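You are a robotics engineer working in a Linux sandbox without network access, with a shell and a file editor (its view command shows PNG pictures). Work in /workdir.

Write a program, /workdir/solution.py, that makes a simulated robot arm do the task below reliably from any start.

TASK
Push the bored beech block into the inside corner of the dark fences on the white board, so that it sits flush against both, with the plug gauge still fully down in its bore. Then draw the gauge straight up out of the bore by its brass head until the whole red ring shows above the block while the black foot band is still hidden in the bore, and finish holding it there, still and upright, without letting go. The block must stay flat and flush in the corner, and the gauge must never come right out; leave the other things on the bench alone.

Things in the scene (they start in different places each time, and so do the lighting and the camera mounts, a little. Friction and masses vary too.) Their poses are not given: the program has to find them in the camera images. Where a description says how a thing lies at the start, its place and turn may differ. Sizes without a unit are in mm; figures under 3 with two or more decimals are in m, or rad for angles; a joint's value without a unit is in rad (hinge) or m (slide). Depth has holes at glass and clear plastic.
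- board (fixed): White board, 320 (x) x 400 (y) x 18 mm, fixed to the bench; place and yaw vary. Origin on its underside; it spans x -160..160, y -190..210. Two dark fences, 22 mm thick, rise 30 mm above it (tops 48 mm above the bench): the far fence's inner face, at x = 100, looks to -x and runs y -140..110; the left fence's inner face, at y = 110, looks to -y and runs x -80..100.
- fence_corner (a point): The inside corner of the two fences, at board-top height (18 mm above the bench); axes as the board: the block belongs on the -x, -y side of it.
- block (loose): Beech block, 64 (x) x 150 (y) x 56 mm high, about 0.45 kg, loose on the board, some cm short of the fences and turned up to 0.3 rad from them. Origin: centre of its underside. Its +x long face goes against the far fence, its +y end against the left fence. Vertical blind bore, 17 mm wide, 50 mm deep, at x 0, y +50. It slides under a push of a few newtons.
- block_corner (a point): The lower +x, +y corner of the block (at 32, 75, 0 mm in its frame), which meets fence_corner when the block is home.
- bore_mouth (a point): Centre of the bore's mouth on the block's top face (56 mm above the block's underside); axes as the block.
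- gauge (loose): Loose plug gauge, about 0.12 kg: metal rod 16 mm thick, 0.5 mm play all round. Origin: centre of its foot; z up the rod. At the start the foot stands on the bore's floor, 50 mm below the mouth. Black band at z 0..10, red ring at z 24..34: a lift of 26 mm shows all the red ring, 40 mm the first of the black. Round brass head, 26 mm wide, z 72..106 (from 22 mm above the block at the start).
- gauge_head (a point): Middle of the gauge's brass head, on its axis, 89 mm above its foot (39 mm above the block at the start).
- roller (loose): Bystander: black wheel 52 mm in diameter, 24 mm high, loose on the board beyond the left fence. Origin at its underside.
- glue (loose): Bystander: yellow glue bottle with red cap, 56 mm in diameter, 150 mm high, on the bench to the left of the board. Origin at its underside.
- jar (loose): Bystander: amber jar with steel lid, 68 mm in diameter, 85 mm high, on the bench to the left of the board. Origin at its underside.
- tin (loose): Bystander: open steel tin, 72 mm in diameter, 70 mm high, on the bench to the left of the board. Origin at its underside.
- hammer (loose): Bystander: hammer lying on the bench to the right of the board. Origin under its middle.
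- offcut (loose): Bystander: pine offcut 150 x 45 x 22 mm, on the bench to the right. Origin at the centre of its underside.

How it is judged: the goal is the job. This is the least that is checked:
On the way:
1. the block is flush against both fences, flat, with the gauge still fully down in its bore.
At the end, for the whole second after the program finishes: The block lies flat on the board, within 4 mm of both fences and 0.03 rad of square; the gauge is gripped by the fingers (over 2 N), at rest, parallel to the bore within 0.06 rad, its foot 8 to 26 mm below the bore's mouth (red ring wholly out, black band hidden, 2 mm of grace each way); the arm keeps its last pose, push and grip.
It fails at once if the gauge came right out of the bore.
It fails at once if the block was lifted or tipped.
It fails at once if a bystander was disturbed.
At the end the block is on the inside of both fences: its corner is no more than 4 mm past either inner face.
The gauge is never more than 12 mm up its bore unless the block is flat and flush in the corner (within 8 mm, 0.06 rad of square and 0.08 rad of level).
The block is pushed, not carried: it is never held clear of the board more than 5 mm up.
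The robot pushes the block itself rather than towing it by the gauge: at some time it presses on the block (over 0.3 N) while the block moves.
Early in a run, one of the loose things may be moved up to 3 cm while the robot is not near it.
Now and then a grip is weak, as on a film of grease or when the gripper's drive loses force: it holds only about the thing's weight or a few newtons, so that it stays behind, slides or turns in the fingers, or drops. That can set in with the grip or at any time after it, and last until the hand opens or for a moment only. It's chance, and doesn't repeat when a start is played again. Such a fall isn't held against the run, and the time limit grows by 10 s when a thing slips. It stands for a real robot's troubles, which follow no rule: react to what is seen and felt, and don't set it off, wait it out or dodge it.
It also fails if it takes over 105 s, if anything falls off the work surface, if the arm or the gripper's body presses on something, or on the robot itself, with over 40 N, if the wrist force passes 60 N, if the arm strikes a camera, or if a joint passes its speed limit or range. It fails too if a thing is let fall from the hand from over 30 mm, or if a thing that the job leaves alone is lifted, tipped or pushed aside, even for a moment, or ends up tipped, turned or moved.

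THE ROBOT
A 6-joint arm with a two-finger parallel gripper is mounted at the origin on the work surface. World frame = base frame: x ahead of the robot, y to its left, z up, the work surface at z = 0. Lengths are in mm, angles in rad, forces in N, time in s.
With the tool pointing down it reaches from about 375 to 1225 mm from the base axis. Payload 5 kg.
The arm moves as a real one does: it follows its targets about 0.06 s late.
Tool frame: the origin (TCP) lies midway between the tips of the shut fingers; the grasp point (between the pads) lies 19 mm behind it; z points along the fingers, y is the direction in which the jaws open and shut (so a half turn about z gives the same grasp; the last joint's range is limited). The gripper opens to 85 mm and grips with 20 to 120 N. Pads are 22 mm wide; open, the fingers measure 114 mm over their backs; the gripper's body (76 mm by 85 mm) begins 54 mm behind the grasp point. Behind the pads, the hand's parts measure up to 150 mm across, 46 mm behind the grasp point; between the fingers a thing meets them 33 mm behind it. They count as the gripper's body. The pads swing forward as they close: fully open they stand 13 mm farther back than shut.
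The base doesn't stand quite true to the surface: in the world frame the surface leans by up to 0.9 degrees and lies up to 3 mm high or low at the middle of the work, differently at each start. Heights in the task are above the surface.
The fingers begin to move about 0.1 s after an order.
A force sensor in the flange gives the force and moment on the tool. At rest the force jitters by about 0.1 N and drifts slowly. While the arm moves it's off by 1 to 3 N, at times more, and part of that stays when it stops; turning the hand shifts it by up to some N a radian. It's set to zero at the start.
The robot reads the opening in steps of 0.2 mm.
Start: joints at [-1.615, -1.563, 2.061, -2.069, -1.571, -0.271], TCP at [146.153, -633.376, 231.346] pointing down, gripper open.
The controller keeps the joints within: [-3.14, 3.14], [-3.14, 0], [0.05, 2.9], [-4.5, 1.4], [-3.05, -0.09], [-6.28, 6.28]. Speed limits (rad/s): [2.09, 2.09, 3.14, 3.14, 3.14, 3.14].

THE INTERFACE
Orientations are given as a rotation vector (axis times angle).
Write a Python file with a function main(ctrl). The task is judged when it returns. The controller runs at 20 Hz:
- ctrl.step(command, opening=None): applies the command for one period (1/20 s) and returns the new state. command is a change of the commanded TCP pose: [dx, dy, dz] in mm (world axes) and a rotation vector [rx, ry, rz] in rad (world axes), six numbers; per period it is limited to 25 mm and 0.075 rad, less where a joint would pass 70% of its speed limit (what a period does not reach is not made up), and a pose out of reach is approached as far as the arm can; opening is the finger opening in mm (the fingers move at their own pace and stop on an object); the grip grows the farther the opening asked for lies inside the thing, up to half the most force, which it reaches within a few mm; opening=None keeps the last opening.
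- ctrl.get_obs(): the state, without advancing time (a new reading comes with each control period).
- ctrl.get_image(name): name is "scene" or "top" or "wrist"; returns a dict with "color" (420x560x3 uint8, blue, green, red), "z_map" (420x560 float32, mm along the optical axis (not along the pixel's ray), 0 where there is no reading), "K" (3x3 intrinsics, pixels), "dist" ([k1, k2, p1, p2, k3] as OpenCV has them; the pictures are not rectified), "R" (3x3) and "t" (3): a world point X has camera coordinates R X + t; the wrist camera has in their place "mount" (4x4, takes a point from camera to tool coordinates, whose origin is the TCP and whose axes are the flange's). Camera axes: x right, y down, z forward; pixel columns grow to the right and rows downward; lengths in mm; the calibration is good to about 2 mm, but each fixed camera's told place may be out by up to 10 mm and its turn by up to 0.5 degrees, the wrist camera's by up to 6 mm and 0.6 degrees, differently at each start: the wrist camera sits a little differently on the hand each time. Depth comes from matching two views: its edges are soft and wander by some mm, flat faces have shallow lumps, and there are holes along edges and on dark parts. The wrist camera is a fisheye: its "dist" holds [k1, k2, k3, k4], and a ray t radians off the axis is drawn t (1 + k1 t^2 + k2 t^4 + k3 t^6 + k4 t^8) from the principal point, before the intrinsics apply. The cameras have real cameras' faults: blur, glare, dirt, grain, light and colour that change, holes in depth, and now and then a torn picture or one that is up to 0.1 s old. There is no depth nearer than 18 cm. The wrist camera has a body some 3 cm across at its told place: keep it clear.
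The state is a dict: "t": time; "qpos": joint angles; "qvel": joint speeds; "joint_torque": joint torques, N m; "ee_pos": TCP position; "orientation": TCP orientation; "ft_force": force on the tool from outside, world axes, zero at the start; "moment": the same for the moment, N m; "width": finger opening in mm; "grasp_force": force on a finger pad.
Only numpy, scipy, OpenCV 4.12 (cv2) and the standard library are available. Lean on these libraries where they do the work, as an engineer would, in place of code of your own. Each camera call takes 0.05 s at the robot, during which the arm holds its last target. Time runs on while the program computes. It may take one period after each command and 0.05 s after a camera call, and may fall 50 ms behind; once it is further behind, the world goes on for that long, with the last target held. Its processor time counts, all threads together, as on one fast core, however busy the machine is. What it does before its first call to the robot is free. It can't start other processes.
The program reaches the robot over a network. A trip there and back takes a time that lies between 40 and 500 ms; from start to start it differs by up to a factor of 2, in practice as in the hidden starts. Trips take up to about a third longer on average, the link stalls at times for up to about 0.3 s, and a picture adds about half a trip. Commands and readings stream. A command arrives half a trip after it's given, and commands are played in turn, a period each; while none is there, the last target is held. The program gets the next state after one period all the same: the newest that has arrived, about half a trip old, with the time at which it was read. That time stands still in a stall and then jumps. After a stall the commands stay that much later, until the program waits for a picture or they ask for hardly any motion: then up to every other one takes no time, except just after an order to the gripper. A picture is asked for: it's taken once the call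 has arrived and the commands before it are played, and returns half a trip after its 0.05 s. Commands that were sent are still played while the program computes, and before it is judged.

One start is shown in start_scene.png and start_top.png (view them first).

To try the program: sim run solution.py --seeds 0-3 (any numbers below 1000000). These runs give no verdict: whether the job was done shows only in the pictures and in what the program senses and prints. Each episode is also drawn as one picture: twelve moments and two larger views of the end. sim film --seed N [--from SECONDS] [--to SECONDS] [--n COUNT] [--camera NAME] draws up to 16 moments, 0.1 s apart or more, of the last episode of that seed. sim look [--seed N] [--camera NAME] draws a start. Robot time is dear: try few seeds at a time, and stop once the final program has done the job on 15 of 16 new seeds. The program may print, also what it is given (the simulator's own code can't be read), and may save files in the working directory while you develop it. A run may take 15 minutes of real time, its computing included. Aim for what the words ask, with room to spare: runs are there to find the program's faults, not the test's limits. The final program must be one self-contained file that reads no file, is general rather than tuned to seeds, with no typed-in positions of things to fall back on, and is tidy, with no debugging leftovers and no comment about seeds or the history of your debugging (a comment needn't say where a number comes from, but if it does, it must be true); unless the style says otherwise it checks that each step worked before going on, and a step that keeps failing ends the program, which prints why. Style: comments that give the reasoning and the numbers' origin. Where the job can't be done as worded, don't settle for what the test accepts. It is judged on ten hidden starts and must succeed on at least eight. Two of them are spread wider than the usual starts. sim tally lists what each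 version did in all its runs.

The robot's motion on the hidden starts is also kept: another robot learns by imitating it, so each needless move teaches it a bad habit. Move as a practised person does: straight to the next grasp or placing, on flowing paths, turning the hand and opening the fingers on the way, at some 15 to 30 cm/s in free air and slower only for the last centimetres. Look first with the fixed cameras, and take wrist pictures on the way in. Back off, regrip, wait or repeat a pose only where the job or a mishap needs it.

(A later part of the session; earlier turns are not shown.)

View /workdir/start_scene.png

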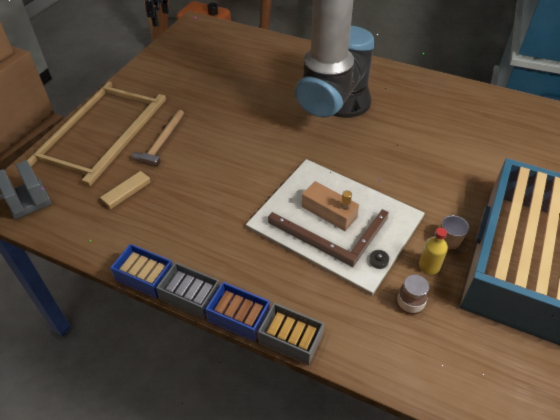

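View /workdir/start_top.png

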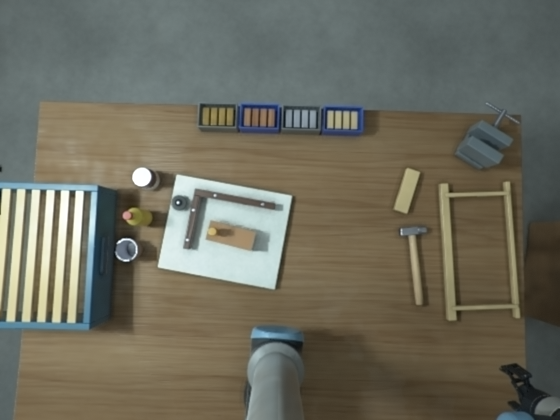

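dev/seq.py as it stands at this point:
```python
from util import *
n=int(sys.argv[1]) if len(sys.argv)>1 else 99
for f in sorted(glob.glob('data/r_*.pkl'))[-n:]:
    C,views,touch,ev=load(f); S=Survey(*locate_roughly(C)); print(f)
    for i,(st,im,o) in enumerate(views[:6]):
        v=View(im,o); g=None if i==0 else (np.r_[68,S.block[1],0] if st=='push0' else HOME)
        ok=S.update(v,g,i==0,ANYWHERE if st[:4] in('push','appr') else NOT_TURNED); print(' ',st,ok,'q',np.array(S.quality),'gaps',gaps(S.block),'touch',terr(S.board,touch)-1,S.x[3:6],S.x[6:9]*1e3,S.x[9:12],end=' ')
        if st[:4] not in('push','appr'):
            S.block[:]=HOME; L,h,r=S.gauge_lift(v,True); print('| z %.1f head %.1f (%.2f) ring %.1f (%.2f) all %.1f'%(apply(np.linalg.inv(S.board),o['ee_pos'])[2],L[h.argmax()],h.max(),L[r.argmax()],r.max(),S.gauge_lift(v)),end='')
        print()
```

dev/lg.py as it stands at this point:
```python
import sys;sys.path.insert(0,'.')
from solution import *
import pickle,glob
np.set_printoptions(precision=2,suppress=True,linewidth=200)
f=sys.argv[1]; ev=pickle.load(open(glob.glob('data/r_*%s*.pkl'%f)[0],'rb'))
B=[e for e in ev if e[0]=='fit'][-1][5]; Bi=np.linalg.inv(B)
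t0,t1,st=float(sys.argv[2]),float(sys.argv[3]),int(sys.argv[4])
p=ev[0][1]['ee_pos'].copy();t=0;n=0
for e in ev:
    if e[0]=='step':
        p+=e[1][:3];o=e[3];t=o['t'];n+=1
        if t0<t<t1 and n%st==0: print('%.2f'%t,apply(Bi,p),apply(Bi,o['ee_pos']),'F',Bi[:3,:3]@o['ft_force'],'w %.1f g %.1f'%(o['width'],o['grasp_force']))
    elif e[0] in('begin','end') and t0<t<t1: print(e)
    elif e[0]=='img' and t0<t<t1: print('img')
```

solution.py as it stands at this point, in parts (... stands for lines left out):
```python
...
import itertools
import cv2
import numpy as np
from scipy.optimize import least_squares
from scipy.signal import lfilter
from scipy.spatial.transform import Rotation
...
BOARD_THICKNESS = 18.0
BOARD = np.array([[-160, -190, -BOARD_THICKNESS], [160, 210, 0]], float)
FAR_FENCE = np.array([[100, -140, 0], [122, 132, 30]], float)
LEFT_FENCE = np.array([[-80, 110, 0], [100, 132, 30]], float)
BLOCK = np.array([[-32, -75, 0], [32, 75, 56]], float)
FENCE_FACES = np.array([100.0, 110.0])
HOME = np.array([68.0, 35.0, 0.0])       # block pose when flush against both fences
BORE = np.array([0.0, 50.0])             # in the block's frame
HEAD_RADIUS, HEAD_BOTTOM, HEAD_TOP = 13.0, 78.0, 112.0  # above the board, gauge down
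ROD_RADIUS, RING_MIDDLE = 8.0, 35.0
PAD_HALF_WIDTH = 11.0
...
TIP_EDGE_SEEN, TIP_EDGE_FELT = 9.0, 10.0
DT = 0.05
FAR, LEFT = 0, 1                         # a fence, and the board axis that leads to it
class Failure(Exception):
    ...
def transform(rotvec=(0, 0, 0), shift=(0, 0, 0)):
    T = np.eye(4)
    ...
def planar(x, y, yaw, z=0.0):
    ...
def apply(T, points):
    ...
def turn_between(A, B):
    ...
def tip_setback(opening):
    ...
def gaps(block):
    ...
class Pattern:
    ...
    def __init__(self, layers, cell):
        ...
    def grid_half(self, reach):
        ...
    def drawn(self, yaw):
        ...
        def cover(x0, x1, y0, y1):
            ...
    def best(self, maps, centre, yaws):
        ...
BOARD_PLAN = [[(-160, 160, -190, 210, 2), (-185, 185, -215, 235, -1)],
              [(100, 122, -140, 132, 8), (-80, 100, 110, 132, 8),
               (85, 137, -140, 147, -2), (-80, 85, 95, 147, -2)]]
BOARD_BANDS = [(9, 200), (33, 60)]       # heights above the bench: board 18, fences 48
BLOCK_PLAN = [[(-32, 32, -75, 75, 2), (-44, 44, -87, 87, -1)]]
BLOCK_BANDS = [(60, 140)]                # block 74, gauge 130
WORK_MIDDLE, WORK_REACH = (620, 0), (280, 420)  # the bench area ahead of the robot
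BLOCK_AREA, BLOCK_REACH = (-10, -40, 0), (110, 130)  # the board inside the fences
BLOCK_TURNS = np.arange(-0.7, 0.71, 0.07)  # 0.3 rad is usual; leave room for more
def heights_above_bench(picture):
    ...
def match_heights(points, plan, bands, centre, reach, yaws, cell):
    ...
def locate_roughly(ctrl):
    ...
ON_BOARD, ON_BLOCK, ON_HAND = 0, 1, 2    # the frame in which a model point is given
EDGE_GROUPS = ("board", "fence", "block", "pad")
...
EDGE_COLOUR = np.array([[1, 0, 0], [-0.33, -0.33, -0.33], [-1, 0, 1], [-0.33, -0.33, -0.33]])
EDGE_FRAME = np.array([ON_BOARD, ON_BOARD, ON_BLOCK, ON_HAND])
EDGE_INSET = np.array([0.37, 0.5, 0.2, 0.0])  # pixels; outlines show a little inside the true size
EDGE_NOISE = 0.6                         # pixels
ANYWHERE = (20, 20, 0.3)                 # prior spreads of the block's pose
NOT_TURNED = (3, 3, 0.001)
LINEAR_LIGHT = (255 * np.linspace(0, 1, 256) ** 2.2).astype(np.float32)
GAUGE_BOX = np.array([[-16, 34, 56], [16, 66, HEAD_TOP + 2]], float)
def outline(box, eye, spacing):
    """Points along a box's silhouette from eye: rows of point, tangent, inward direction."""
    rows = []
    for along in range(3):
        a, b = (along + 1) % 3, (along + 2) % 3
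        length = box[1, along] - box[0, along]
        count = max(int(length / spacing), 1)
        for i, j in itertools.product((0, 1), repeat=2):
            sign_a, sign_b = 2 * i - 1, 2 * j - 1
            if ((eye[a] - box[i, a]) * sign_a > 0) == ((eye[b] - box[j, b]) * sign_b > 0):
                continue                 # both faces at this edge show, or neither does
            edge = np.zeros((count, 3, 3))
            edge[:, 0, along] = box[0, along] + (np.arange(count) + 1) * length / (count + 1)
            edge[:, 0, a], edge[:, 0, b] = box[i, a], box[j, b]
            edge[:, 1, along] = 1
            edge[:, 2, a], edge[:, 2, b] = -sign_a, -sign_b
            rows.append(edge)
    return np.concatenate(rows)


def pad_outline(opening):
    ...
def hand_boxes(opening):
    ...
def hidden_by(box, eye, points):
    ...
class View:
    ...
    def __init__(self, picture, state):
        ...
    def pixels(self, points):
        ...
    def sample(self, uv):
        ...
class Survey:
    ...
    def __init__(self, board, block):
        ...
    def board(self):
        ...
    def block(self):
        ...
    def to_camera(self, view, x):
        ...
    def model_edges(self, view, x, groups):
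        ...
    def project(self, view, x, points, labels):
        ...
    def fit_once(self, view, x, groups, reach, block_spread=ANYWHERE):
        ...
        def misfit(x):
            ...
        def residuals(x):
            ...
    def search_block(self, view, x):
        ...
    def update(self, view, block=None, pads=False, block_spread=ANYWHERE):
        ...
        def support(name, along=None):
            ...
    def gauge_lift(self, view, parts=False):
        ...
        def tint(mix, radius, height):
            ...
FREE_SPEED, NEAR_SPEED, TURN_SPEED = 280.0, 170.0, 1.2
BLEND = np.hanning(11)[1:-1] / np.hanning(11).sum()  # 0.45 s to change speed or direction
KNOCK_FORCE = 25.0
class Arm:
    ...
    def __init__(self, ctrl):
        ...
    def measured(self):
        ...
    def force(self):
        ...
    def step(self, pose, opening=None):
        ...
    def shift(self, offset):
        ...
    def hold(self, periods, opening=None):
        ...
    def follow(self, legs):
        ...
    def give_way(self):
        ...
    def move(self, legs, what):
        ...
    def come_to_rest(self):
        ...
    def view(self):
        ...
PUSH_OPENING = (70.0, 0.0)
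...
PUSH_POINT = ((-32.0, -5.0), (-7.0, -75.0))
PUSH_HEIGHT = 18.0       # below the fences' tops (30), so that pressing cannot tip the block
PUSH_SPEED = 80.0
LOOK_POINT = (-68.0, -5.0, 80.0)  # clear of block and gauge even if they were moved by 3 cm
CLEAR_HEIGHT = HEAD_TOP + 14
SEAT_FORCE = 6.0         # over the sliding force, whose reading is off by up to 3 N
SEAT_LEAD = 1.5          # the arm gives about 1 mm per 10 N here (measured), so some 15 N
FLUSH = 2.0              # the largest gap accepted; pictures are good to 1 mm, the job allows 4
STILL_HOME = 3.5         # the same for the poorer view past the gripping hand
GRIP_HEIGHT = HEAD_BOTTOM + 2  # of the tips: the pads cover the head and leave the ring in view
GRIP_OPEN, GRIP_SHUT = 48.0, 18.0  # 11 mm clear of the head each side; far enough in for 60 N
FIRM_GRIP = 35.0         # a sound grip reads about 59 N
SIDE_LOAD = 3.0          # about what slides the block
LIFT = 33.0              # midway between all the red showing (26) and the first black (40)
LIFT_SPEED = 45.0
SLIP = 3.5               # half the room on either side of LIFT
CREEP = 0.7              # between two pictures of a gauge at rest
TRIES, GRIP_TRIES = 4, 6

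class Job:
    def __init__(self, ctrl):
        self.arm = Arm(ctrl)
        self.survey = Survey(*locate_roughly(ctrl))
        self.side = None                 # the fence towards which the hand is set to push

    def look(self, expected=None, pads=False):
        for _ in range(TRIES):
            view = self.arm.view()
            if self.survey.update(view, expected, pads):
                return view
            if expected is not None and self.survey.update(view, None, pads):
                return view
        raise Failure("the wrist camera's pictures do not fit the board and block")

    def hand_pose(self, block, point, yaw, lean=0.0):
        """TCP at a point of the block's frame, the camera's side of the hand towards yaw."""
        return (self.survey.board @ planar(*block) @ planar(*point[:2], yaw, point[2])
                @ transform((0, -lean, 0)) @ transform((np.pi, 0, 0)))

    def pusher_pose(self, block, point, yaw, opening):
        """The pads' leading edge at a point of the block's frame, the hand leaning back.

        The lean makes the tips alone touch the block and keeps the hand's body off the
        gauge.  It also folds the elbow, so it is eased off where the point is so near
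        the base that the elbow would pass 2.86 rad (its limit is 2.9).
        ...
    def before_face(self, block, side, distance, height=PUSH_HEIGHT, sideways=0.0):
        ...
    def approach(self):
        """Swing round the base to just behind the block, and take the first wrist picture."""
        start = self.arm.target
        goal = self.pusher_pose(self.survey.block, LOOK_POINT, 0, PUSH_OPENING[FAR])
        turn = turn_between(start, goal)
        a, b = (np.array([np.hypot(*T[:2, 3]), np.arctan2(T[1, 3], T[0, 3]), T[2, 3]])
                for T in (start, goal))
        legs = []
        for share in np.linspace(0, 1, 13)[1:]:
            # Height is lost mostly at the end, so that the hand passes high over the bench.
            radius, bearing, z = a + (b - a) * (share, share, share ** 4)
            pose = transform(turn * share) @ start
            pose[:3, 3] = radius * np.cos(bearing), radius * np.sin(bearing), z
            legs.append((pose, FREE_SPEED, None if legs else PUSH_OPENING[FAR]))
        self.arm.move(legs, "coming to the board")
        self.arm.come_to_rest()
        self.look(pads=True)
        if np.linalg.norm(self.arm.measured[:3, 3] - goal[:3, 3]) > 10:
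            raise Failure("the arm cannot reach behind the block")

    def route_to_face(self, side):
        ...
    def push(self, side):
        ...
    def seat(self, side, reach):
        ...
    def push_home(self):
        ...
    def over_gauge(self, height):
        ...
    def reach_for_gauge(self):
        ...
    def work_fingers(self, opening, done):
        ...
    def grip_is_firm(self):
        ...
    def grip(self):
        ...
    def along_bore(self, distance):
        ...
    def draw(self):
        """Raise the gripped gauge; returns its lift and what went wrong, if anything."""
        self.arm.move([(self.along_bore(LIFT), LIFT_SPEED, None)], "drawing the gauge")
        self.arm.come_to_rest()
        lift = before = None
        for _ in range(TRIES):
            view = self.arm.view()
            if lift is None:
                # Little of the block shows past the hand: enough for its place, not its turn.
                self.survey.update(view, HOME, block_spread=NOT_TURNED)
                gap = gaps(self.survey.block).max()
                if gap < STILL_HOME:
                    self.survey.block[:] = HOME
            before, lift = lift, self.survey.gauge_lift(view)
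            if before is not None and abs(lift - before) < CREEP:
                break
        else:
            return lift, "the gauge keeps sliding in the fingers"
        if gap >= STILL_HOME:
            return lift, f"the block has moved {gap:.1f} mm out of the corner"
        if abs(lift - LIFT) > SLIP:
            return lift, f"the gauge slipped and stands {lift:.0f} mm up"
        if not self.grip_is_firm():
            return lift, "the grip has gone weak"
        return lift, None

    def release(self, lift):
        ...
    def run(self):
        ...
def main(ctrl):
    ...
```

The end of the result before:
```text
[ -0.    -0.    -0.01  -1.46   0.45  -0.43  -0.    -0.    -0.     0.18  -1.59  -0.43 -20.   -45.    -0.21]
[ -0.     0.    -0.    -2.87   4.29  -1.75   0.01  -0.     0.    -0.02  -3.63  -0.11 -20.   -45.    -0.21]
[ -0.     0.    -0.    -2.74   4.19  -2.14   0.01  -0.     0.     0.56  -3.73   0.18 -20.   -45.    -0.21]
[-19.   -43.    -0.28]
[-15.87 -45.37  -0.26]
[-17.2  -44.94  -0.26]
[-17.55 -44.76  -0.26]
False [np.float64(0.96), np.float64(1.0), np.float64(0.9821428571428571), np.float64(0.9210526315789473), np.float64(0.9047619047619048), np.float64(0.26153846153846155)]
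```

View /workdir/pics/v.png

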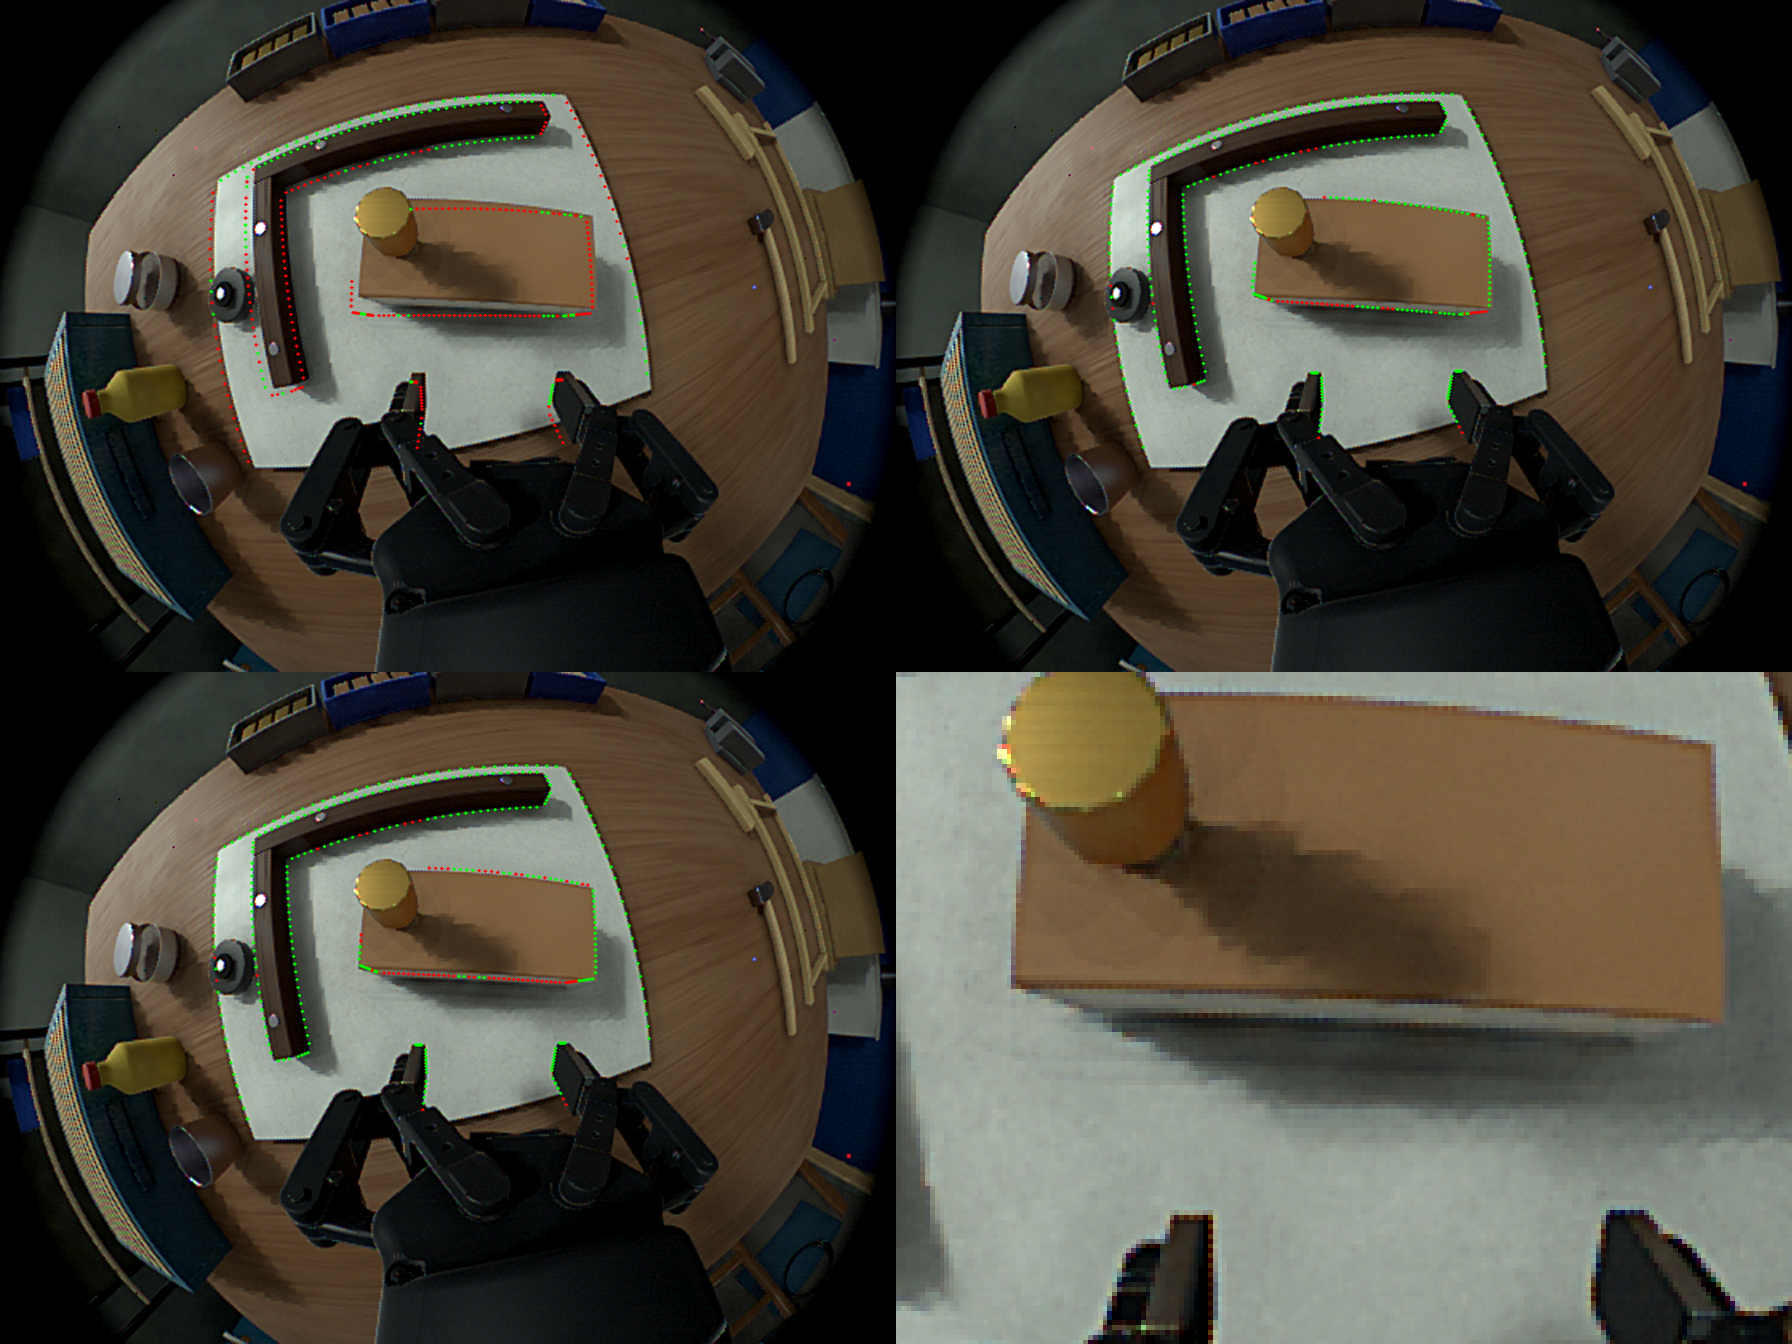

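```bash
cd /workdir; python3 - <<'E'
s=open('solution.py').read()
def rep(a,b):
    global s
    assert s.count(a)==1,(s.count(a),a)
    s=s.replace(a,b)
rep('''            if ((eye[a] - box[i, a]) * sign_a > 0) == ((eye[b] - box[j, b]) * sign_b > 0):
''','''            before_a, before_b = (eye[a] - box[i, a]) * sign_a, (eye[b] - box[j, b]) * sign_b
            if (before_a > 0) == (before_b > 0):
''')
rep('''            rows.append(edge)
    return np.concatenate(rows)
''','''            # A face seen at under 14 degrees mirrors the board and loses its own colour.
            rows.append(edge[max(before_a, before_b) > 0.25 * np.linalg.norm(edge[:, 0] - eye, axis=1)])
    return np.concatenate(rows)
''')
a=s.index("    def look(self");b=s.index("    def hand_pose")
s=s[:a]+'''    def look(self, expected=None, pads=False):
        """Bring the survey up to date from a wrist picture."""
        for failures in range(TRIES):
            if failures > 1:             # not just a torn picture: glare or dirt, so draw back
                back = self.arm.target @ transform(shift=(-12, 0, -12))
                self.arm.move([(back, PUSH_SPEED, None)], "drawing back for a better view")
                self.arm.come_to_rest()
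            view = self.arm.view()
            if self.survey.update(view, expected, pads):
                return
            if expected is not None and self.survey.update(view, None, pads):
                return
        raise Failure("the wrist camera's pictures do not fit the board and block")

'''+s[b:]
rep('''        self.arm.come_to_rest()
        self.look(pads=True)
        if np.linalg.norm(self.arm.measured[:3, 3] - goal[:3, 3]) > 10:
            raise Failure("the arm cannot reach behind the block")
''','''        self.arm.come_to_rest()
        self.look(pads=True)
        if np.linalg.norm(self.arm.measured[:3, 3] - self.arm.target[:3, 3]) > 2:
            raise Failure("the arm cannot reach behind the block")
''')
open('solution.py','w').write(s)
E
python3 dev/seq.py; python3 dev/lg.py 714095 4 17 2
```

View /workdir/pics/film_12_7.png

```text
data/r_1799224442380.pkl
  approach True q [0.93 1.   0.93 0.8  0.95 1.  ] gaps [57.07 69.32] touch [-0.15  0.93] [-2.7  -1.03  2.99] [ 2.68 12.11 -1.19] [1.75 2.7  3.42] 
  push0 True q [0.89 1.   0.84 1.   0.94 0.94] gaps [ 0.17 65.36] touch [0.2  1.05] [-2.77 -1.64  3.19] [ 3.8  17.03  0.16] [1.26 2.52 3.28] 
  push1 True q [0.78 1.   0.74 1.   1.   1.  ] gaps [0.58 0.22] touch [0.21 0.55] [-3.13 -1.14  3.12] [-0.61 10.26  0.31] [1.37 2.92 2.76] 
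  grip True q [ 1.  1.  1.  1. nan  1.] gaps [0.04 0.79] touch [0.17 0.76] [-2.74 -1.2   3.06] [ 0.87 11.16 -3.12] [1.52 2.95 2.88] | z 77.4 head -0.8 (0.14) ring 43.4 (0.06) all -0.8
  grip True q [1.   1.   0.69 1.    nan 1.  ] gaps [0.43 1.14] touch [0.15 0.79] [-2.61 -1.21  3.12] [ 1.25 11.68 -4.02] [1.55 2.99 2.86] | z 110.5 head 33.4 (0.14) ring 35.4 (0.44) all 35.4
data/r_1799224443718.pkl
  approach True q [0.96 1.   0.96 0.89 0.95 0.89] gaps [107.08  89.29] touch [0.28  nan] [-2.7   4.22 -2.21] [10.63  0.94  2.24] [ 0.55 -3.65  0.38] 
  push0 True q [0.89 1.   0.76 1.   1.   0.91] gaps [-0.39 81.11] touch [0.33  nan] [-2.77  4.21 -2.17] [10.57  2.08  4.69] [ 0.35 -3.4   0.42] 
  push1 True q [0.72 1.   0.42 1.   0.95 0.93] gaps [-0.63  7.36] touch [0.32  nan] [-2.62  4.48 -2.27] [ 9.73 -2.63  3.9 ] [ 0.49 -3.16  0.21] 
  push1 True q [0.72 1.   0.45 1.   1.   0.99] gaps [-0.02  7.36] touch [0.33  nan] [-2.65  4.54 -2.2 ] [ 9.36 -3.33  4.25] [ 0.47 -3.1   0.01] 
  push1 True q [0.72 1.   0.44 1.   1.   0.99] gaps [0.14 7.  ] touch [0.31  nan] [-2.69  4.54 -2.2 ] [ 9.19 -3.57  4.56] [ 0.48 -3.07 -0.06] 
  push1 True q [0.72 1.   0.5  1.   1.   0.99] gaps [0.23 6.19] touch [0.3 nan] [-2.7   4.54 -2.2 ] [ 9.13 -3.64  4.71] [ 0.49 -3.05 -0.11] 
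data/r_1799224448954.pkl
  approach True q [0.94 1.   0.93 1.   0.9  1.  ] gaps [79.21 86.39] touch [0.11 0.26] [-1.05  2.48 -4.64] [-2.83 10.92  7.91] [ 5.22 -0.24  2.64] 
  push0 True q [0.89 1.   0.82 1.   0.94 0.99] gaps [ 0.08 79.16] touch [0.24 0.46] [-1.25  2.86 -4.69] [-5.75  8.96  6.84] [ 5.18 -0.42  3.  ] 
  push1 True q [0.78 1.   0.77 1.   1.   1.  ] gaps [-0.17  0.27] touch [0.21 0.16] [-1.09  3.08 -4.83] [-6.4   4.52  6.1 ] [ 5.32 -0.09  2.78] 
  grip True q [1.   1.   0.69 1.    nan 1.  ] gaps [-0.68  0.68] touch [0.18 0.48] [-0.68  3.01 -5.07] [-4.94  5.44  2.51] [ 5.52 -0.15  3.09] | z 76.0 head -1.0 (0.20) ring 40.0 (0.05) all -1.0
  grip True q [1.   1.   0.76 1.    nan 1.  ] gaps [-0.63  2.18] touch [0.16 0.61] [-0.48  2.99 -5.12] [-4.16  5.97  1.12] [ 5.59 -0.17  3.18] | z 110.0 head 36.0 (0.21) ring 40.4 (0.42) all 40.4
data/r_1799224465958.pkl
  approach True q [0.96 1.   0.93 0.86 1.   0.9 ] gaps [101.76  83.84] touch [0.37 0.57] [-1.34 -0.75  1.35] [  6.76 -10.41   3.77] [-3.07  3.98 -4.07] 
  push0 True q [0.89 1.   0.78 1.   1.   1.  ] gaps [-0.14 76.94] touch [0.27 0.44] [-1.32 -0.05  1.19] [  4.9  -14.77   3.75] [-2.9   4.07 -3.47] 
  push1 True q [0.78 1.   0.74 1.   1.   1.  ] gaps [-0.55  0.31] touch [0.37 0.23] [-1.6   0.24  1.35] [  2.16 -17.4    4.53] [-2.98  4.18 -3.88] 
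  grip True q [1.   1.   0.38 1.    nan 1.  ] gaps [-0.61  0.2 ] touch [0.37 0.39] [-1.35  0.2   1.33] [  2.81 -16.84   1.97] [-2.87  4.2  -3.82] | z 77.1 head -1.4 (0.16) ring 42.6 (0.04) all -1.4
  grip False q [1.   1.   0.25 1.    nan 1.  ] gaps [0. 0.] touch [0.37 0.39] [-1.35  0.2   1.33] [  2.81 -16.84   1.97] [-2.87  4.2  -3.82] | z 110.4 head -0.6 (0.16) ring 43.2 (0.02) all -0.6
data/r_1799224705529.pkl
  approach True q [0.96 1.   0.98 0.92 0.95 1.  ] gaps [107.22  89.67] touch [nan nan] [-2.71  4.19 -2.23] [10.48 -0.01  1.73] [ 0.5  -3.67  0.36] 
  approach False q [0.96 1.   1.   1.   0.23 0.4 ] gaps [107.22  89.67] touch [nan nan] [-2.71  4.19 -2.23] [10.48 -0.01  1.73] [ 0.5  -3.67  0.36] 
  approach False q [0.96 1.   0.95 1.   0.23 0.33] gaps [107.22  89.67] touch [nan nan] [-2.71  4.19 -2.23] [10.48 -0.01  1.73] [ 0.5  -3.67  0.36] 
  approach False q [0.96 1.   0.97 0.96 0.23 0.37] gaps [107.22  89.67] touch [nan nan] [-2.71  4.19 -2.23] [10.48 -0.01  1.73] [ 0.5  -3.67  0.36] 
data/r_1799224714095.pkl
  approach True q [0.93 1.   0.91 0.83 0.9  1.  ] gaps [56.23 68.67] touch [-0.19  0.79] [-2.73 -1.05  2.99] [ 2.6  11.33 -0.19] [1.68 2.8  3.34] 
  push0 True q [0.89 1.   0.81 1.   1.   0.94] gaps [ 0.16 65.29] touch [0.08 0.98] [-2.86 -1.55  3.18] [ 2.88 16.19  0.47] [1.29 2.57 3.28] 
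  push1 True q [0.83 1.   0.68 1.   1.   1.  ] gaps [0.39 0.16] touch [0.12 0.4 ] [-3.18 -1.07  3.11] [-1.16 10.03  0.95] [1.35 3.05 2.85] 
  draw True q [1.   1.   0.88 1.    nan 1.  ] gaps [-0.07  0.86] touch [0.05 0.63] [-2.78 -1.13  2.98] [ 0.23 11.13 -2.6 ] [1.52 3.06 3.05] | z 112.6 head 29.6 (0.16) ring 32.2 (0.44) all 32.2
  draw True q [1.   1.   0.69 1.    nan 1.  ] gaps [0.12 0.72] touch [0.03 0.67] [-2.67 -1.17  3.05] [ 0.64 11.77 -3.6 ] [1.57 3.09 3.01] | z 112.6 head 29.8 (0.17) ring 32.2 (0.45) all 32.2
data/r_1799224714693.pkl
  approach True q [0.93 1.   0.88 0.97 1.   0.72] gaps [59.24 80.73] touch [0.03 1.44] [ 1.24 -1.69 -0.25] [-3.58  6.24 -5.55] [-2.83  3.73 -0.23] 
  push0 True q [0.86 1.   0.81 1.   1.   0.97] gaps [ 0.15 79.14] touch [0.2  0.96] [ 1.52 -1.77 -0.26] [-1.02  7.88 -3.32] [-3.14  4.12  0.06] 
  push1 True q [0.89 1.   0.77 1.   1.   0.95] gaps [-0.02  0.06] touch [0.27 0.6 ] [ 1.6  -1.48 -0.31] [-2.21  3.84 -3.86] [-3.11  4.49 -0.17] 
  draw True q [ 1.  1.  1.  1. nan  1.] gaps [-0.08  0.  ] touch [0.28 0.76] [ 2.  -1.5 -0.3] [-0.94  4.44 -6.77] [-2.99  4.54 -0.1 ] | z 112.8 head 31.0 (0.16) ring 31.8 (0.44) all 31.6
  draw True q [ 1.  1.  1.  1. nan  1.] gaps [-0.01 -0.05] touch [0.29 0.8 ] [ 2.13 -1.51 -0.27] [-0.47  4.6  -7.47] [-2.96  4.55 -0.11] | z 112.8 head 31.0 (0.16) ring 31.6 (0.45) all 31.6
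data/r_1799224715141.pkl
  approach True q [0.93 1.   0.92 0.96 1.   1.  ] gaps [91.29 58.91] touch [0.18 0.92] [ 0.36 -0.77  0.59] [ 4.75 -0.31 -2.9 ] [-2.74 -1.74  1.6 ] 
  push0 True q [0.91 1.   0.77 1.   1.   1.  ] gaps [ 0.16 52.13] touch [0.12 0.31] [ 0.79 -0.12  0.27] [ 9.14 -2.49 -0.05] [-2.7  -1.22  2.45] 
  push1 True q [0.78 1.   0.81 1.   1.   1.  ] gaps [0.17 0.12] touch [0.2  0.34] [1.19 0.19 0.29] [ 9.29 -8.36 -2.76] [-2.6  -1.08  2.01] 
  draw True q [1.   1.   0.94 1.    nan 1.  ] gaps [-0.13  0.71] touch [0.1  0.63] [1.73 0.12 0.02] [11.57 -6.95 -6.4 ] [-2.45 -1.11  2.34] | z 112.4 head 31.2 (0.24) ring 33.0 (0.46) all 32.0
  draw True q [1.   1.   0.88 1.    nan 1.  ] gaps [0.   0.72] touch [0.07 0.68] [1.86 0.1  0.03] [12.12 -6.44 -7.28] [-2.42 -1.1   2.35] | z 112.4 head 31.2 (0.23) ring 32.8 (0.46) all 31.8
4.29 [-56.44 -32.9   64.67] [-57.08 -33.01  65.29] F [-4.74 -1.58 -1.29] w 70.0 g 0.0
4.42 [-52.8  -32.31  61.  ] [-57.05 -33.02  65.26] F [-4.88 -1.54 -1.27] w 70.0 g 0.0
4.50 [-45.97 -31.32  52.07] [-56.71 -32.93  64.88] F [-4.57 -1.87 -1.49] w 70.0 g 0.0
4.60 [-39.16 -30.64  38.44] [-54.58 -32.58  62.95] F [-5.93 -2.45 -0.19] w 70.0 g 0.0
4.72 [-34.57 -30.62  23.95] [-47.69 -31.64  54.94] F [-5.61 -1.31  0.14] w 70.0 g 0.0
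4.82 [-30.94 -30.93  13.48] [-40.57 -30.89  42.5 ] F [-3.9  -0.91 -0.21] w 70.0 g 0.0
4.87 [-27.15 -31.29   8.87] [-37.7  -30.7   35.14] F [-3.54 -1.58 -1.15] w 70.0 g 0.0
5.02 [-22.91 -31.75   7.69] [-31.93 -30.82  15.8 ] F [-4.51 -0.65 -1.46] w 70.0 g 0.0
5.10 [-17.52 -32.49   7.27] [-28.97 -31.09  10.17] F [-4.2  -2.21 -2.06] w 70.0 g 0.0
5.19 [-10.66 -33.59   7.11] [-25.29 -31.45   7.87] F [-5.28 -1.59 -1.74] w 70.0 g 0.0
5.31 [ -2.92 -34.74   7.08] [-20.   -32.1    7.28] F [-5.78 -0.89 -1.41] w 70.0 g 0.4
5.41 [  5.01 -35.49   7.09] [-13.82 -33.03   7.06] F [-5.54 -1.23 -0.48] w 70.0 g 0.5
5.52 [ 12.95 -35.76   7.09] [ -5.68 -34.31   7.03] F [-6.23 -1.53  1.1 ] w 70.0 g 0.6
5.61 [ 20.09 -35.78   7.1 ] [  1.59 -35.15   7.06] F [-6.58 -1.74  0.26] w 70.0 g 0.5
5.71 [ 24.81 -35.78   7.1 ] [  9.55 -35.69   7.07] F [-6.74 -1.61 -0.16] w 70.0 g 0.7
5.76 [ 26.62 -35.77   7.1 ] [ 13.45 -35.81   7.08] F [-7.93 -1.56  0.01] w 70.0 g 0.5
5.89 [ 26.86 -35.77   7.1 ] [ 22.27 -35.83   7.14] F [-5.14 -2.2  -0.79] w 70.0 g 0.5
('begin', 'seat', (0, 8.0))
5.98 [ 26.86 -35.77   7.1 ] [ 25.64 -35.8    7.14] F [-6.04 -1.31 -0.32] w 70.0 g 0.5
6.10 [ 27.5  -35.77   7.32] [ 26.84 -35.79   7.1 ] F [-6.54 -1.66  0.09] w 70.0 g 0.6
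6.21 [ 28.26 -35.77   7.58] [ 26.88 -35.77   7.1 ] F [-6.43 -1.63 -0.04] w 70.0 g 0.5
6.30 [ 28.39 -35.77   7.63] [ 27.09 -35.76   7.15] F [-6.67 -1.54 -0.76] w 70.0 g 0.5
6.39 [ 28.92 -35.77   7.81] [ 27.67 -35.73   7.31] F [-6.48 -1.63 -2.1 ] w 70.0 g 0.4
6.51 [ 29.51 -35.77   8.01] [ 28.25 -35.74   7.51] F [-6.38 -1.73 -2.19] w 70.0 g 0.4
6.62 [ 29.81 -35.77   8.11] [ 28.53 -35.71   7.58] F [-6.43 -2.08 -2.55] w 70.0 g 0.5
6.69 [ 30.27 -35.77   8.27] [ 28.96 -35.72   7.74] F [-6.5  -1.99 -2.39] w 70.0 g 0.5
6.81 [ 30.73 -35.77   8.43] [ 29.33 -35.66   7.78] F [-9.73 -2.17 -1.94] w 70.0 g 2.3
6.89 [ 30.88 -35.77   8.48] [ 29.4  -35.65   7.75] F [-12.46  -2.84  -1.15] w 70.0 g 3.5
('end', 'seat', None)
img
('end', 'push', None)
('begin', 'push', (1,))
7.28 [ 30.45 -35.76   8.49] [ 29.68 -35.58   7.7 ] F [-20.41  -4.22   3.05] w 70.0 g 7.5
7.42 [ 28.   -35.82   8.59] [ 29.67 -35.58   7.7 ] F [-20.09  -3.67   2.84] w 70.0 g 7.3
7.52 [ 23.04 -37.45   9.17] [ 29.59 -35.64   7.72] F [-17.22  -4.02   0.74] w 70.0 g 6.0
7.62 [ 17.61 -43.74  10.9 ] [ 28.83 -35.72   8.23] F [-4.46 -1.75 -1.22] w 70.0 g 0.0
7.72 [ 13.61 -55.59  13.95] [ 25.21 -36.5    8.78] F [-4.74 -1.45 -0.56] w 70.0 g 0.0
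7.82 [ 10.6  -70.42  17.7 ] [ 20.21 -39.98   9.8 ] F [-5.11 -0.87 -1.46] w 70.0 g 0.0
7.87 [  7.95 -85.47  21.45] [ 17.59 -43.74  10.79] F [-5.81 -1.18 -0.13] w 70.0 g 0.0
8.03 [  6.65 -98.92  24.48] [ 11.68 -63.75  15.87] F [-6.03 -2.3  -2.34] w 48.2 g 0.0
8.12 [   7.99 -109.29   26.1 ] [  8.97 -78.99  19.73] F [-6.74 -3.04 -0.63] w 33.1 g 0.0
8.20 [  11.6  -117.01   26.51] [  7.37 -89.96  22.41] F [-6.78 -4.04 -0.85] w 21.8 g 0.0
8.31 [  16.01 -123.79   26.5 ] [   7.01 -103.43   25.22] F [-6.79 -5.49 -1.27] w 5.4 g 0.0
8.43 [  20.61 -130.26   26.37] [   9.95 -113.96   26.36] F [-6.76 -3.11 -0.51] w 0.0 g 0.0
8.51 [  26.23 -134.92   25.6 ] [  13.39 -119.9    26.52] F [-6.91 -4.13 -1.19] w 0.0 g 0.0
8.62 [  33.82 -136.12   23.6 ] [  18.25 -127.08   26.44] F [-6.7  -5.95 -1.03] w 0.0 g 0.0
8.72 [  43.08 -134.3    20.55] [  23.31 -132.78   26.09] F [-6.7  -6.83  0.72] w 0.0 g 0.0
8.78 [  52.07 -131.33   17.43] [  26.9  -135.05   25.46] F [-5.9  -7.04  0.56] w 0.0 g 0.0
8.93 [  58.21 -127.99   15.29] [  39.15 -135.41   21.99] F [-6.78 -7.32 -0.82] w 0.0 g 0.0
9.02 [  60.7  -124.26   14.43] [  47.7  -133.06   19.04] F [-4.48 -6.25  0.29] w 0.0 g 0.0
9.12 [  61.06 -120.2    14.31] [  55.54 -129.88   16.34] F [-5.04 -7.64 -1.44] w 0.0 g 0.0
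9.22 [  61.06 -115.35   14.32] [  59.95 -126.34   14.87] F [-3.89 -9.52 -1.23] w 0.0 g 0.0
9.29 [  61.06 -109.07   14.34] [  61.05 -123.39   14.4 ] F [-4.06 -8.59 -1.2 ] w 0.0 g 0.0
9.43 [  61.06 -101.53   14.36] [  61.14 -117.5    14.29] F [-4.27 -8.71 -1.47] w 0.0 g 0.0
9.51 [ 61.07 -93.56  14.38] [  61.13 -112.98   14.33] F [-5.26 -9.71 -1.77] w 0.0 g 0.4
9.62 [ 61.13 -85.56  14.4 ] [  61.1  -105.54   14.35] F [-4.98 -9.94 -0.98] w 0.0 g 0.6
9.71 [ 61.28 -77.56  14.42] [ 61.12 -98.4   14.38] F [-5.52 -9.02 -1.95] w 0.0 g 0.6
9.81 [ 61.48 -69.56  14.44] [ 61.12 -90.38  14.4 ] F [-4.79 -9.7  -0.89] w 0.0 g 0.6
9.92 [ 61.69 -61.88  14.46] [ 61.16 -81.68  14.37] F [-6.72 -8.81 -0.72] w -0.0 g 0.7
10.02 [ 61.86 -55.94  14.48] [ 61.3  -73.68  14.38] F [-6.29 -9.36 -1.13] w -0.0 g 0.7
10.09 [ 61.94 -52.96  14.48] [ 61.45 -67.7   14.38] F [-7.06 -9.37 -0.24] w -0.0 g 0.8
10.21 [ 61.96 -52.27  14.49] [ 61.67 -59.3   14.39] F [ -6.3  -10.07  -0.89] w -0.0 g 0.7
('begin', 'seat', (1, 8.0))
10.32 [ 61.96 -52.24  14.49] [ 61.79 -54.23  14.41] F [-6.54 -9.42 -1.11] w -0.0 g 0.6
10.42 [ 61.96 -51.86  14.62] [ 61.86 -52.44  14.42] F [-6.66 -9.28 -1.16] w -0.0 g 0.6
10.48 [ 61.96 -51.11  14.88] [ 61.86 -52.23  14.42] F [-6.41 -9.51 -1.02] w -0.0 g 0.6
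10.62 [ 61.96 -50.73  15.01] [ 61.88 -52.18  14.44] F [ -6.16 -10.23  -1.41] w -0.0 g 0.8
10.72 [ 61.96 -50.48  15.09] [ 61.88 -51.87  14.55] F [-5.83 -9.86 -1.98] w 0.0 g 0.6
10.82 [ 61.96 -50.14  15.21] [ 61.91 -51.28  14.77] F [-5.14 -9.31 -1.95] w 0.0 g 0.4
10.92 [ 61.96 -49.46  15.45] [ 61.94 -50.75  14.98] F [-5.3  -9.23 -1.93] w 0.0 g 0.4
11.01 [ 61.96 -49.1   15.57] [ 61.93 -50.45  15.07] F [-5.32 -9.09 -2.07] w 0.0 g 0.4
11.11 [ 61.96 -48.82  15.67] [ 61.94 -50.01  15.22] F [-5.19 -9.41 -1.73] w 0.0 g 0.4
11.22 [ 61.96 -48.21  15.88] [ 61.94 -49.34  15.45] F [-4.61 -9.37 -1.97] w 0.0 g 0.5
11.29 [ 61.96 -47.71  16.05] [ 61.93 -49.    15.57] F [ -4.87 -10.32  -2.4 ] w 0.0 g 0.9
11.41 [ 61.95 -47.31  16.19] [ 61.96 -48.71  15.76] F [ -5.55 -16.24  -3.73] w 0.0 g 3.9
('end', 'seat', None)
img
('end', 'push', None)
('begin', 'reach_for_gauge', ())
11.82 [ 61.92 -47.74  16.21] [ 62.06 -48.36  16.16] F [ -7.68 -25.36  -4.53] w -0.0 g 8.5
11.92 [ 61.73 -50.13  16.48] [ 62.08 -48.39  16.18] F [ -7.47 -25.2   -4.4 ] w -0.0 g 8.4
12.01 [ 61.39 -54.49  19.29] [ 62.02 -48.62  16.18] F [ -6.72 -20.48  -4.05] w -0.0 g 6.0
12.10 [ 61.1  -58.34  27.98] [ 61.81 -49.6   16.33] F [-5.16 -8.39 -1.16] w 0.0 g 0.0
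12.18 [ 60.99 -59.96  42.36] [ 61.5  -51.83  17.23] F [-4.55 -7.69 -1.83] w 0.0 g 0.0
12.22 [ 61.04 -58.51  58.05] [ 61.27 -53.98  18.97] F [-4.96 -7.78 -2.03] w 0.0 g 0.0
12.41 [ 61.26 -51.93  71.22] [ 61.41 -59.55  34.41] F [-4.98 -8.31  0.94] w 17.1 g 0.0
12.52 [ 61.64 -40.1   81.61] [ 60.76 -59.55  36.86] F [-4.51 -7.87 -5.39] w 33.3 g 0.0
12.62 [ 62.1  -25.91  90.75] [ 60.8  -59.33  51.05] F [ -3.59 -10.73  -0.9 ] w 47.3 g 0.0
12.72 [ 62.57 -11.52  99.78] [ 61.34 -55.37  65.84] F [-6.41 -8.77 -1.28] w 48.1 g 0.0
12.82 [ 63.05   2.97 108.54] [ 61.71 -45.73  77.45] F [-6.85 -8.85 -0.58] w 48.1 g 0.0
12.92 [ 63.64  17.97 115.76] [ 62.05 -32.22  86.97] F [-5.5  -9.05 -0.4 ] w 48.1 g 0.0
13.02 [ 64.42  33.89 120.24] [ 62.41 -17.72  95.95] F [-4.14 -8.98 -2.09] w 48.1 g 0.0
13.09 [ 65.35  50.55 122.5 ] [ 62.75  -6.86 102.67] F [-3.66 -9.08 -0.53] w 48.1 g 0.0
13.20 [ 66.28  66.63 123.61] [ 63.36   9.02 111.71] F [-4.84 -7.62 -0.88] w 48.1 g 0.0
13.32 [ 66.97  78.64 122.39] [ 64.23  27.02 118.7 ] F [ -4.19 -10.87  -1.48] w 48.1 g 0.0
13.38 [ 67.31  84.28 117.57] [ 64.78  37.87 121.  ] F [-5.04 -9.96 -0.14] w 48.1 g 0.0
13.52 [ 67.38  85.4  110.21] [ 65.97  59.93 123.34] F [-5.15 -7.53 -1.61] w 48.1 g 0.0
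13.61 [ 67.39  85.41 102.22] [ 66.73  73.03 123.38] F [-4.58 -7.32 -0.16] w 48.1 g 0.0
13.70 [67.4  85.39 94.25] [ 67.28  81.56 120.9 ] F [-5.19 -8.18  0.25] w 48.1 g 0.0
13.82 [67.41 85.38 86.98] [ 67.47  85.33 113.63] F [-4.34 -8.22  1.27] w 48.1 g 0.0
13.92 [67.41 85.38 82.02] [ 67.42  85.54 105.68] F [-5.19 -9.46 -0.16] w 48.1 g 0.0
13.98 [67.41 85.37 80.  ] [ 67.41  85.48 100.31] F [-5.29 -7.95 -0.23] w 48.1 g 0.0
14.12 [67.41 85.37 79.7 ] [67.39 85.38 89.93] F [-5.34 -8.96  1.25] w 48.1 g 0.0
('end', 'reach_for_gauge', None)
('begin', 'grip', ())
14.19 [67.41 85.37 79.7 ] [67.34 85.37 85.09] F [-4.7  -8.38  0.1 ] w 48.1 g 0.0
14.32 [67.41 85.37 79.7 ] [67.28 85.38 80.49] F [-5.   -8.46  0.21] w 48.1 g 0.0
14.41 [67.41 85.37 79.7 ] [67.34 85.37 79.64] F [-5.06 -8.63  0.15] w 48.1 g 0.0
14.52 [67.41 85.37 79.7 ] [67.41 85.38 79.64] F [-4.74 -8.76  0.38] w 40.9 g 0.0
14.59 [67.41 85.37 79.7 ] [67.43 85.38 79.69] F [-4.63 -8.66  0.38] w 29.7 g 0.0
14.59 [67.41 85.37 79.7 ] [67.43 85.38 79.69] F [-4.63 -8.66  0.38] w 29.7 g 0.0
14.59 [67.41 85.37 79.7 ] [67.43 85.38 79.69] F [-4.63 -8.66  0.38] w 29.7 g 0.0
('end', 'grip', True)
('begin', 'draw', ())
14.93 [67.41 85.37 79.75] [67.6  85.36 79.87] F [-4.53 -8.91  2.61] w 24.5 g 58.9
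15.03 [67.41 85.37 80.44] [67.61 85.38 79.88] F [-4.7  -8.86  2.74] w 24.5 g 58.9
15.12 [67.41 85.38 82.69] [67.61 85.36 79.87] F [-4.62 -8.88  2.7 ] w 24.5 g 58.9
15.20 [67.41 85.38 86.5 ] [67.48 85.36 79.99] F [-4.35 -8.57 -1.28] w 24.5 g 58.8
15.32 [67.4  85.39 90.95] [67.29 85.37 81.44] F [-3.99 -9.31 -1.76] w 24.5 g 58.8
15.40 [67.4  85.4  95.45] [67.29 85.36 83.98] F [-3.8  -8.56 -2.24] w 24.5 g 58.8
15.51 [67.39 85.4  99.95] [67.29 85.39 88.51] F [-4.48 -9.43 -1.48] w 24.5 g 58.8
15.58 [ 67.39  85.41 104.44] [67.31 85.4  91.9 ] F [-4.83 -8.75 -2.28] w 24.5 g 58.8
15.72 [ 67.38  85.42 108.55] [67.29 85.42 97.92] F [-4.87 -8.32 -1.73] w 24.5 g 58.8
15.81 [ 67.38  85.42 111.37] [ 67.29  85.42 102.04] F [-4.24 -9.62 -1.8 ] w 24.5 g 58.8
15.92 [ 67.38  85.42 112.53] [ 67.31  85.43 106.75] F [-4.82 -8.96 -1.93] w 24.5 g 58.8
16.02 [ 67.38  85.42 112.7 ] [ 67.34  85.43 110.24] F [-5.17 -9.37 -1.27] w 24.5 g 58.8
16.11 [ 67.38  85.42 112.7 ] [ 67.37  85.44 112.03] F [-5.14 -8.81 -0.83] w 24.5 g 58.8
img
img
('end', 'draw', (np.float64(32.60000000000004), None))
```

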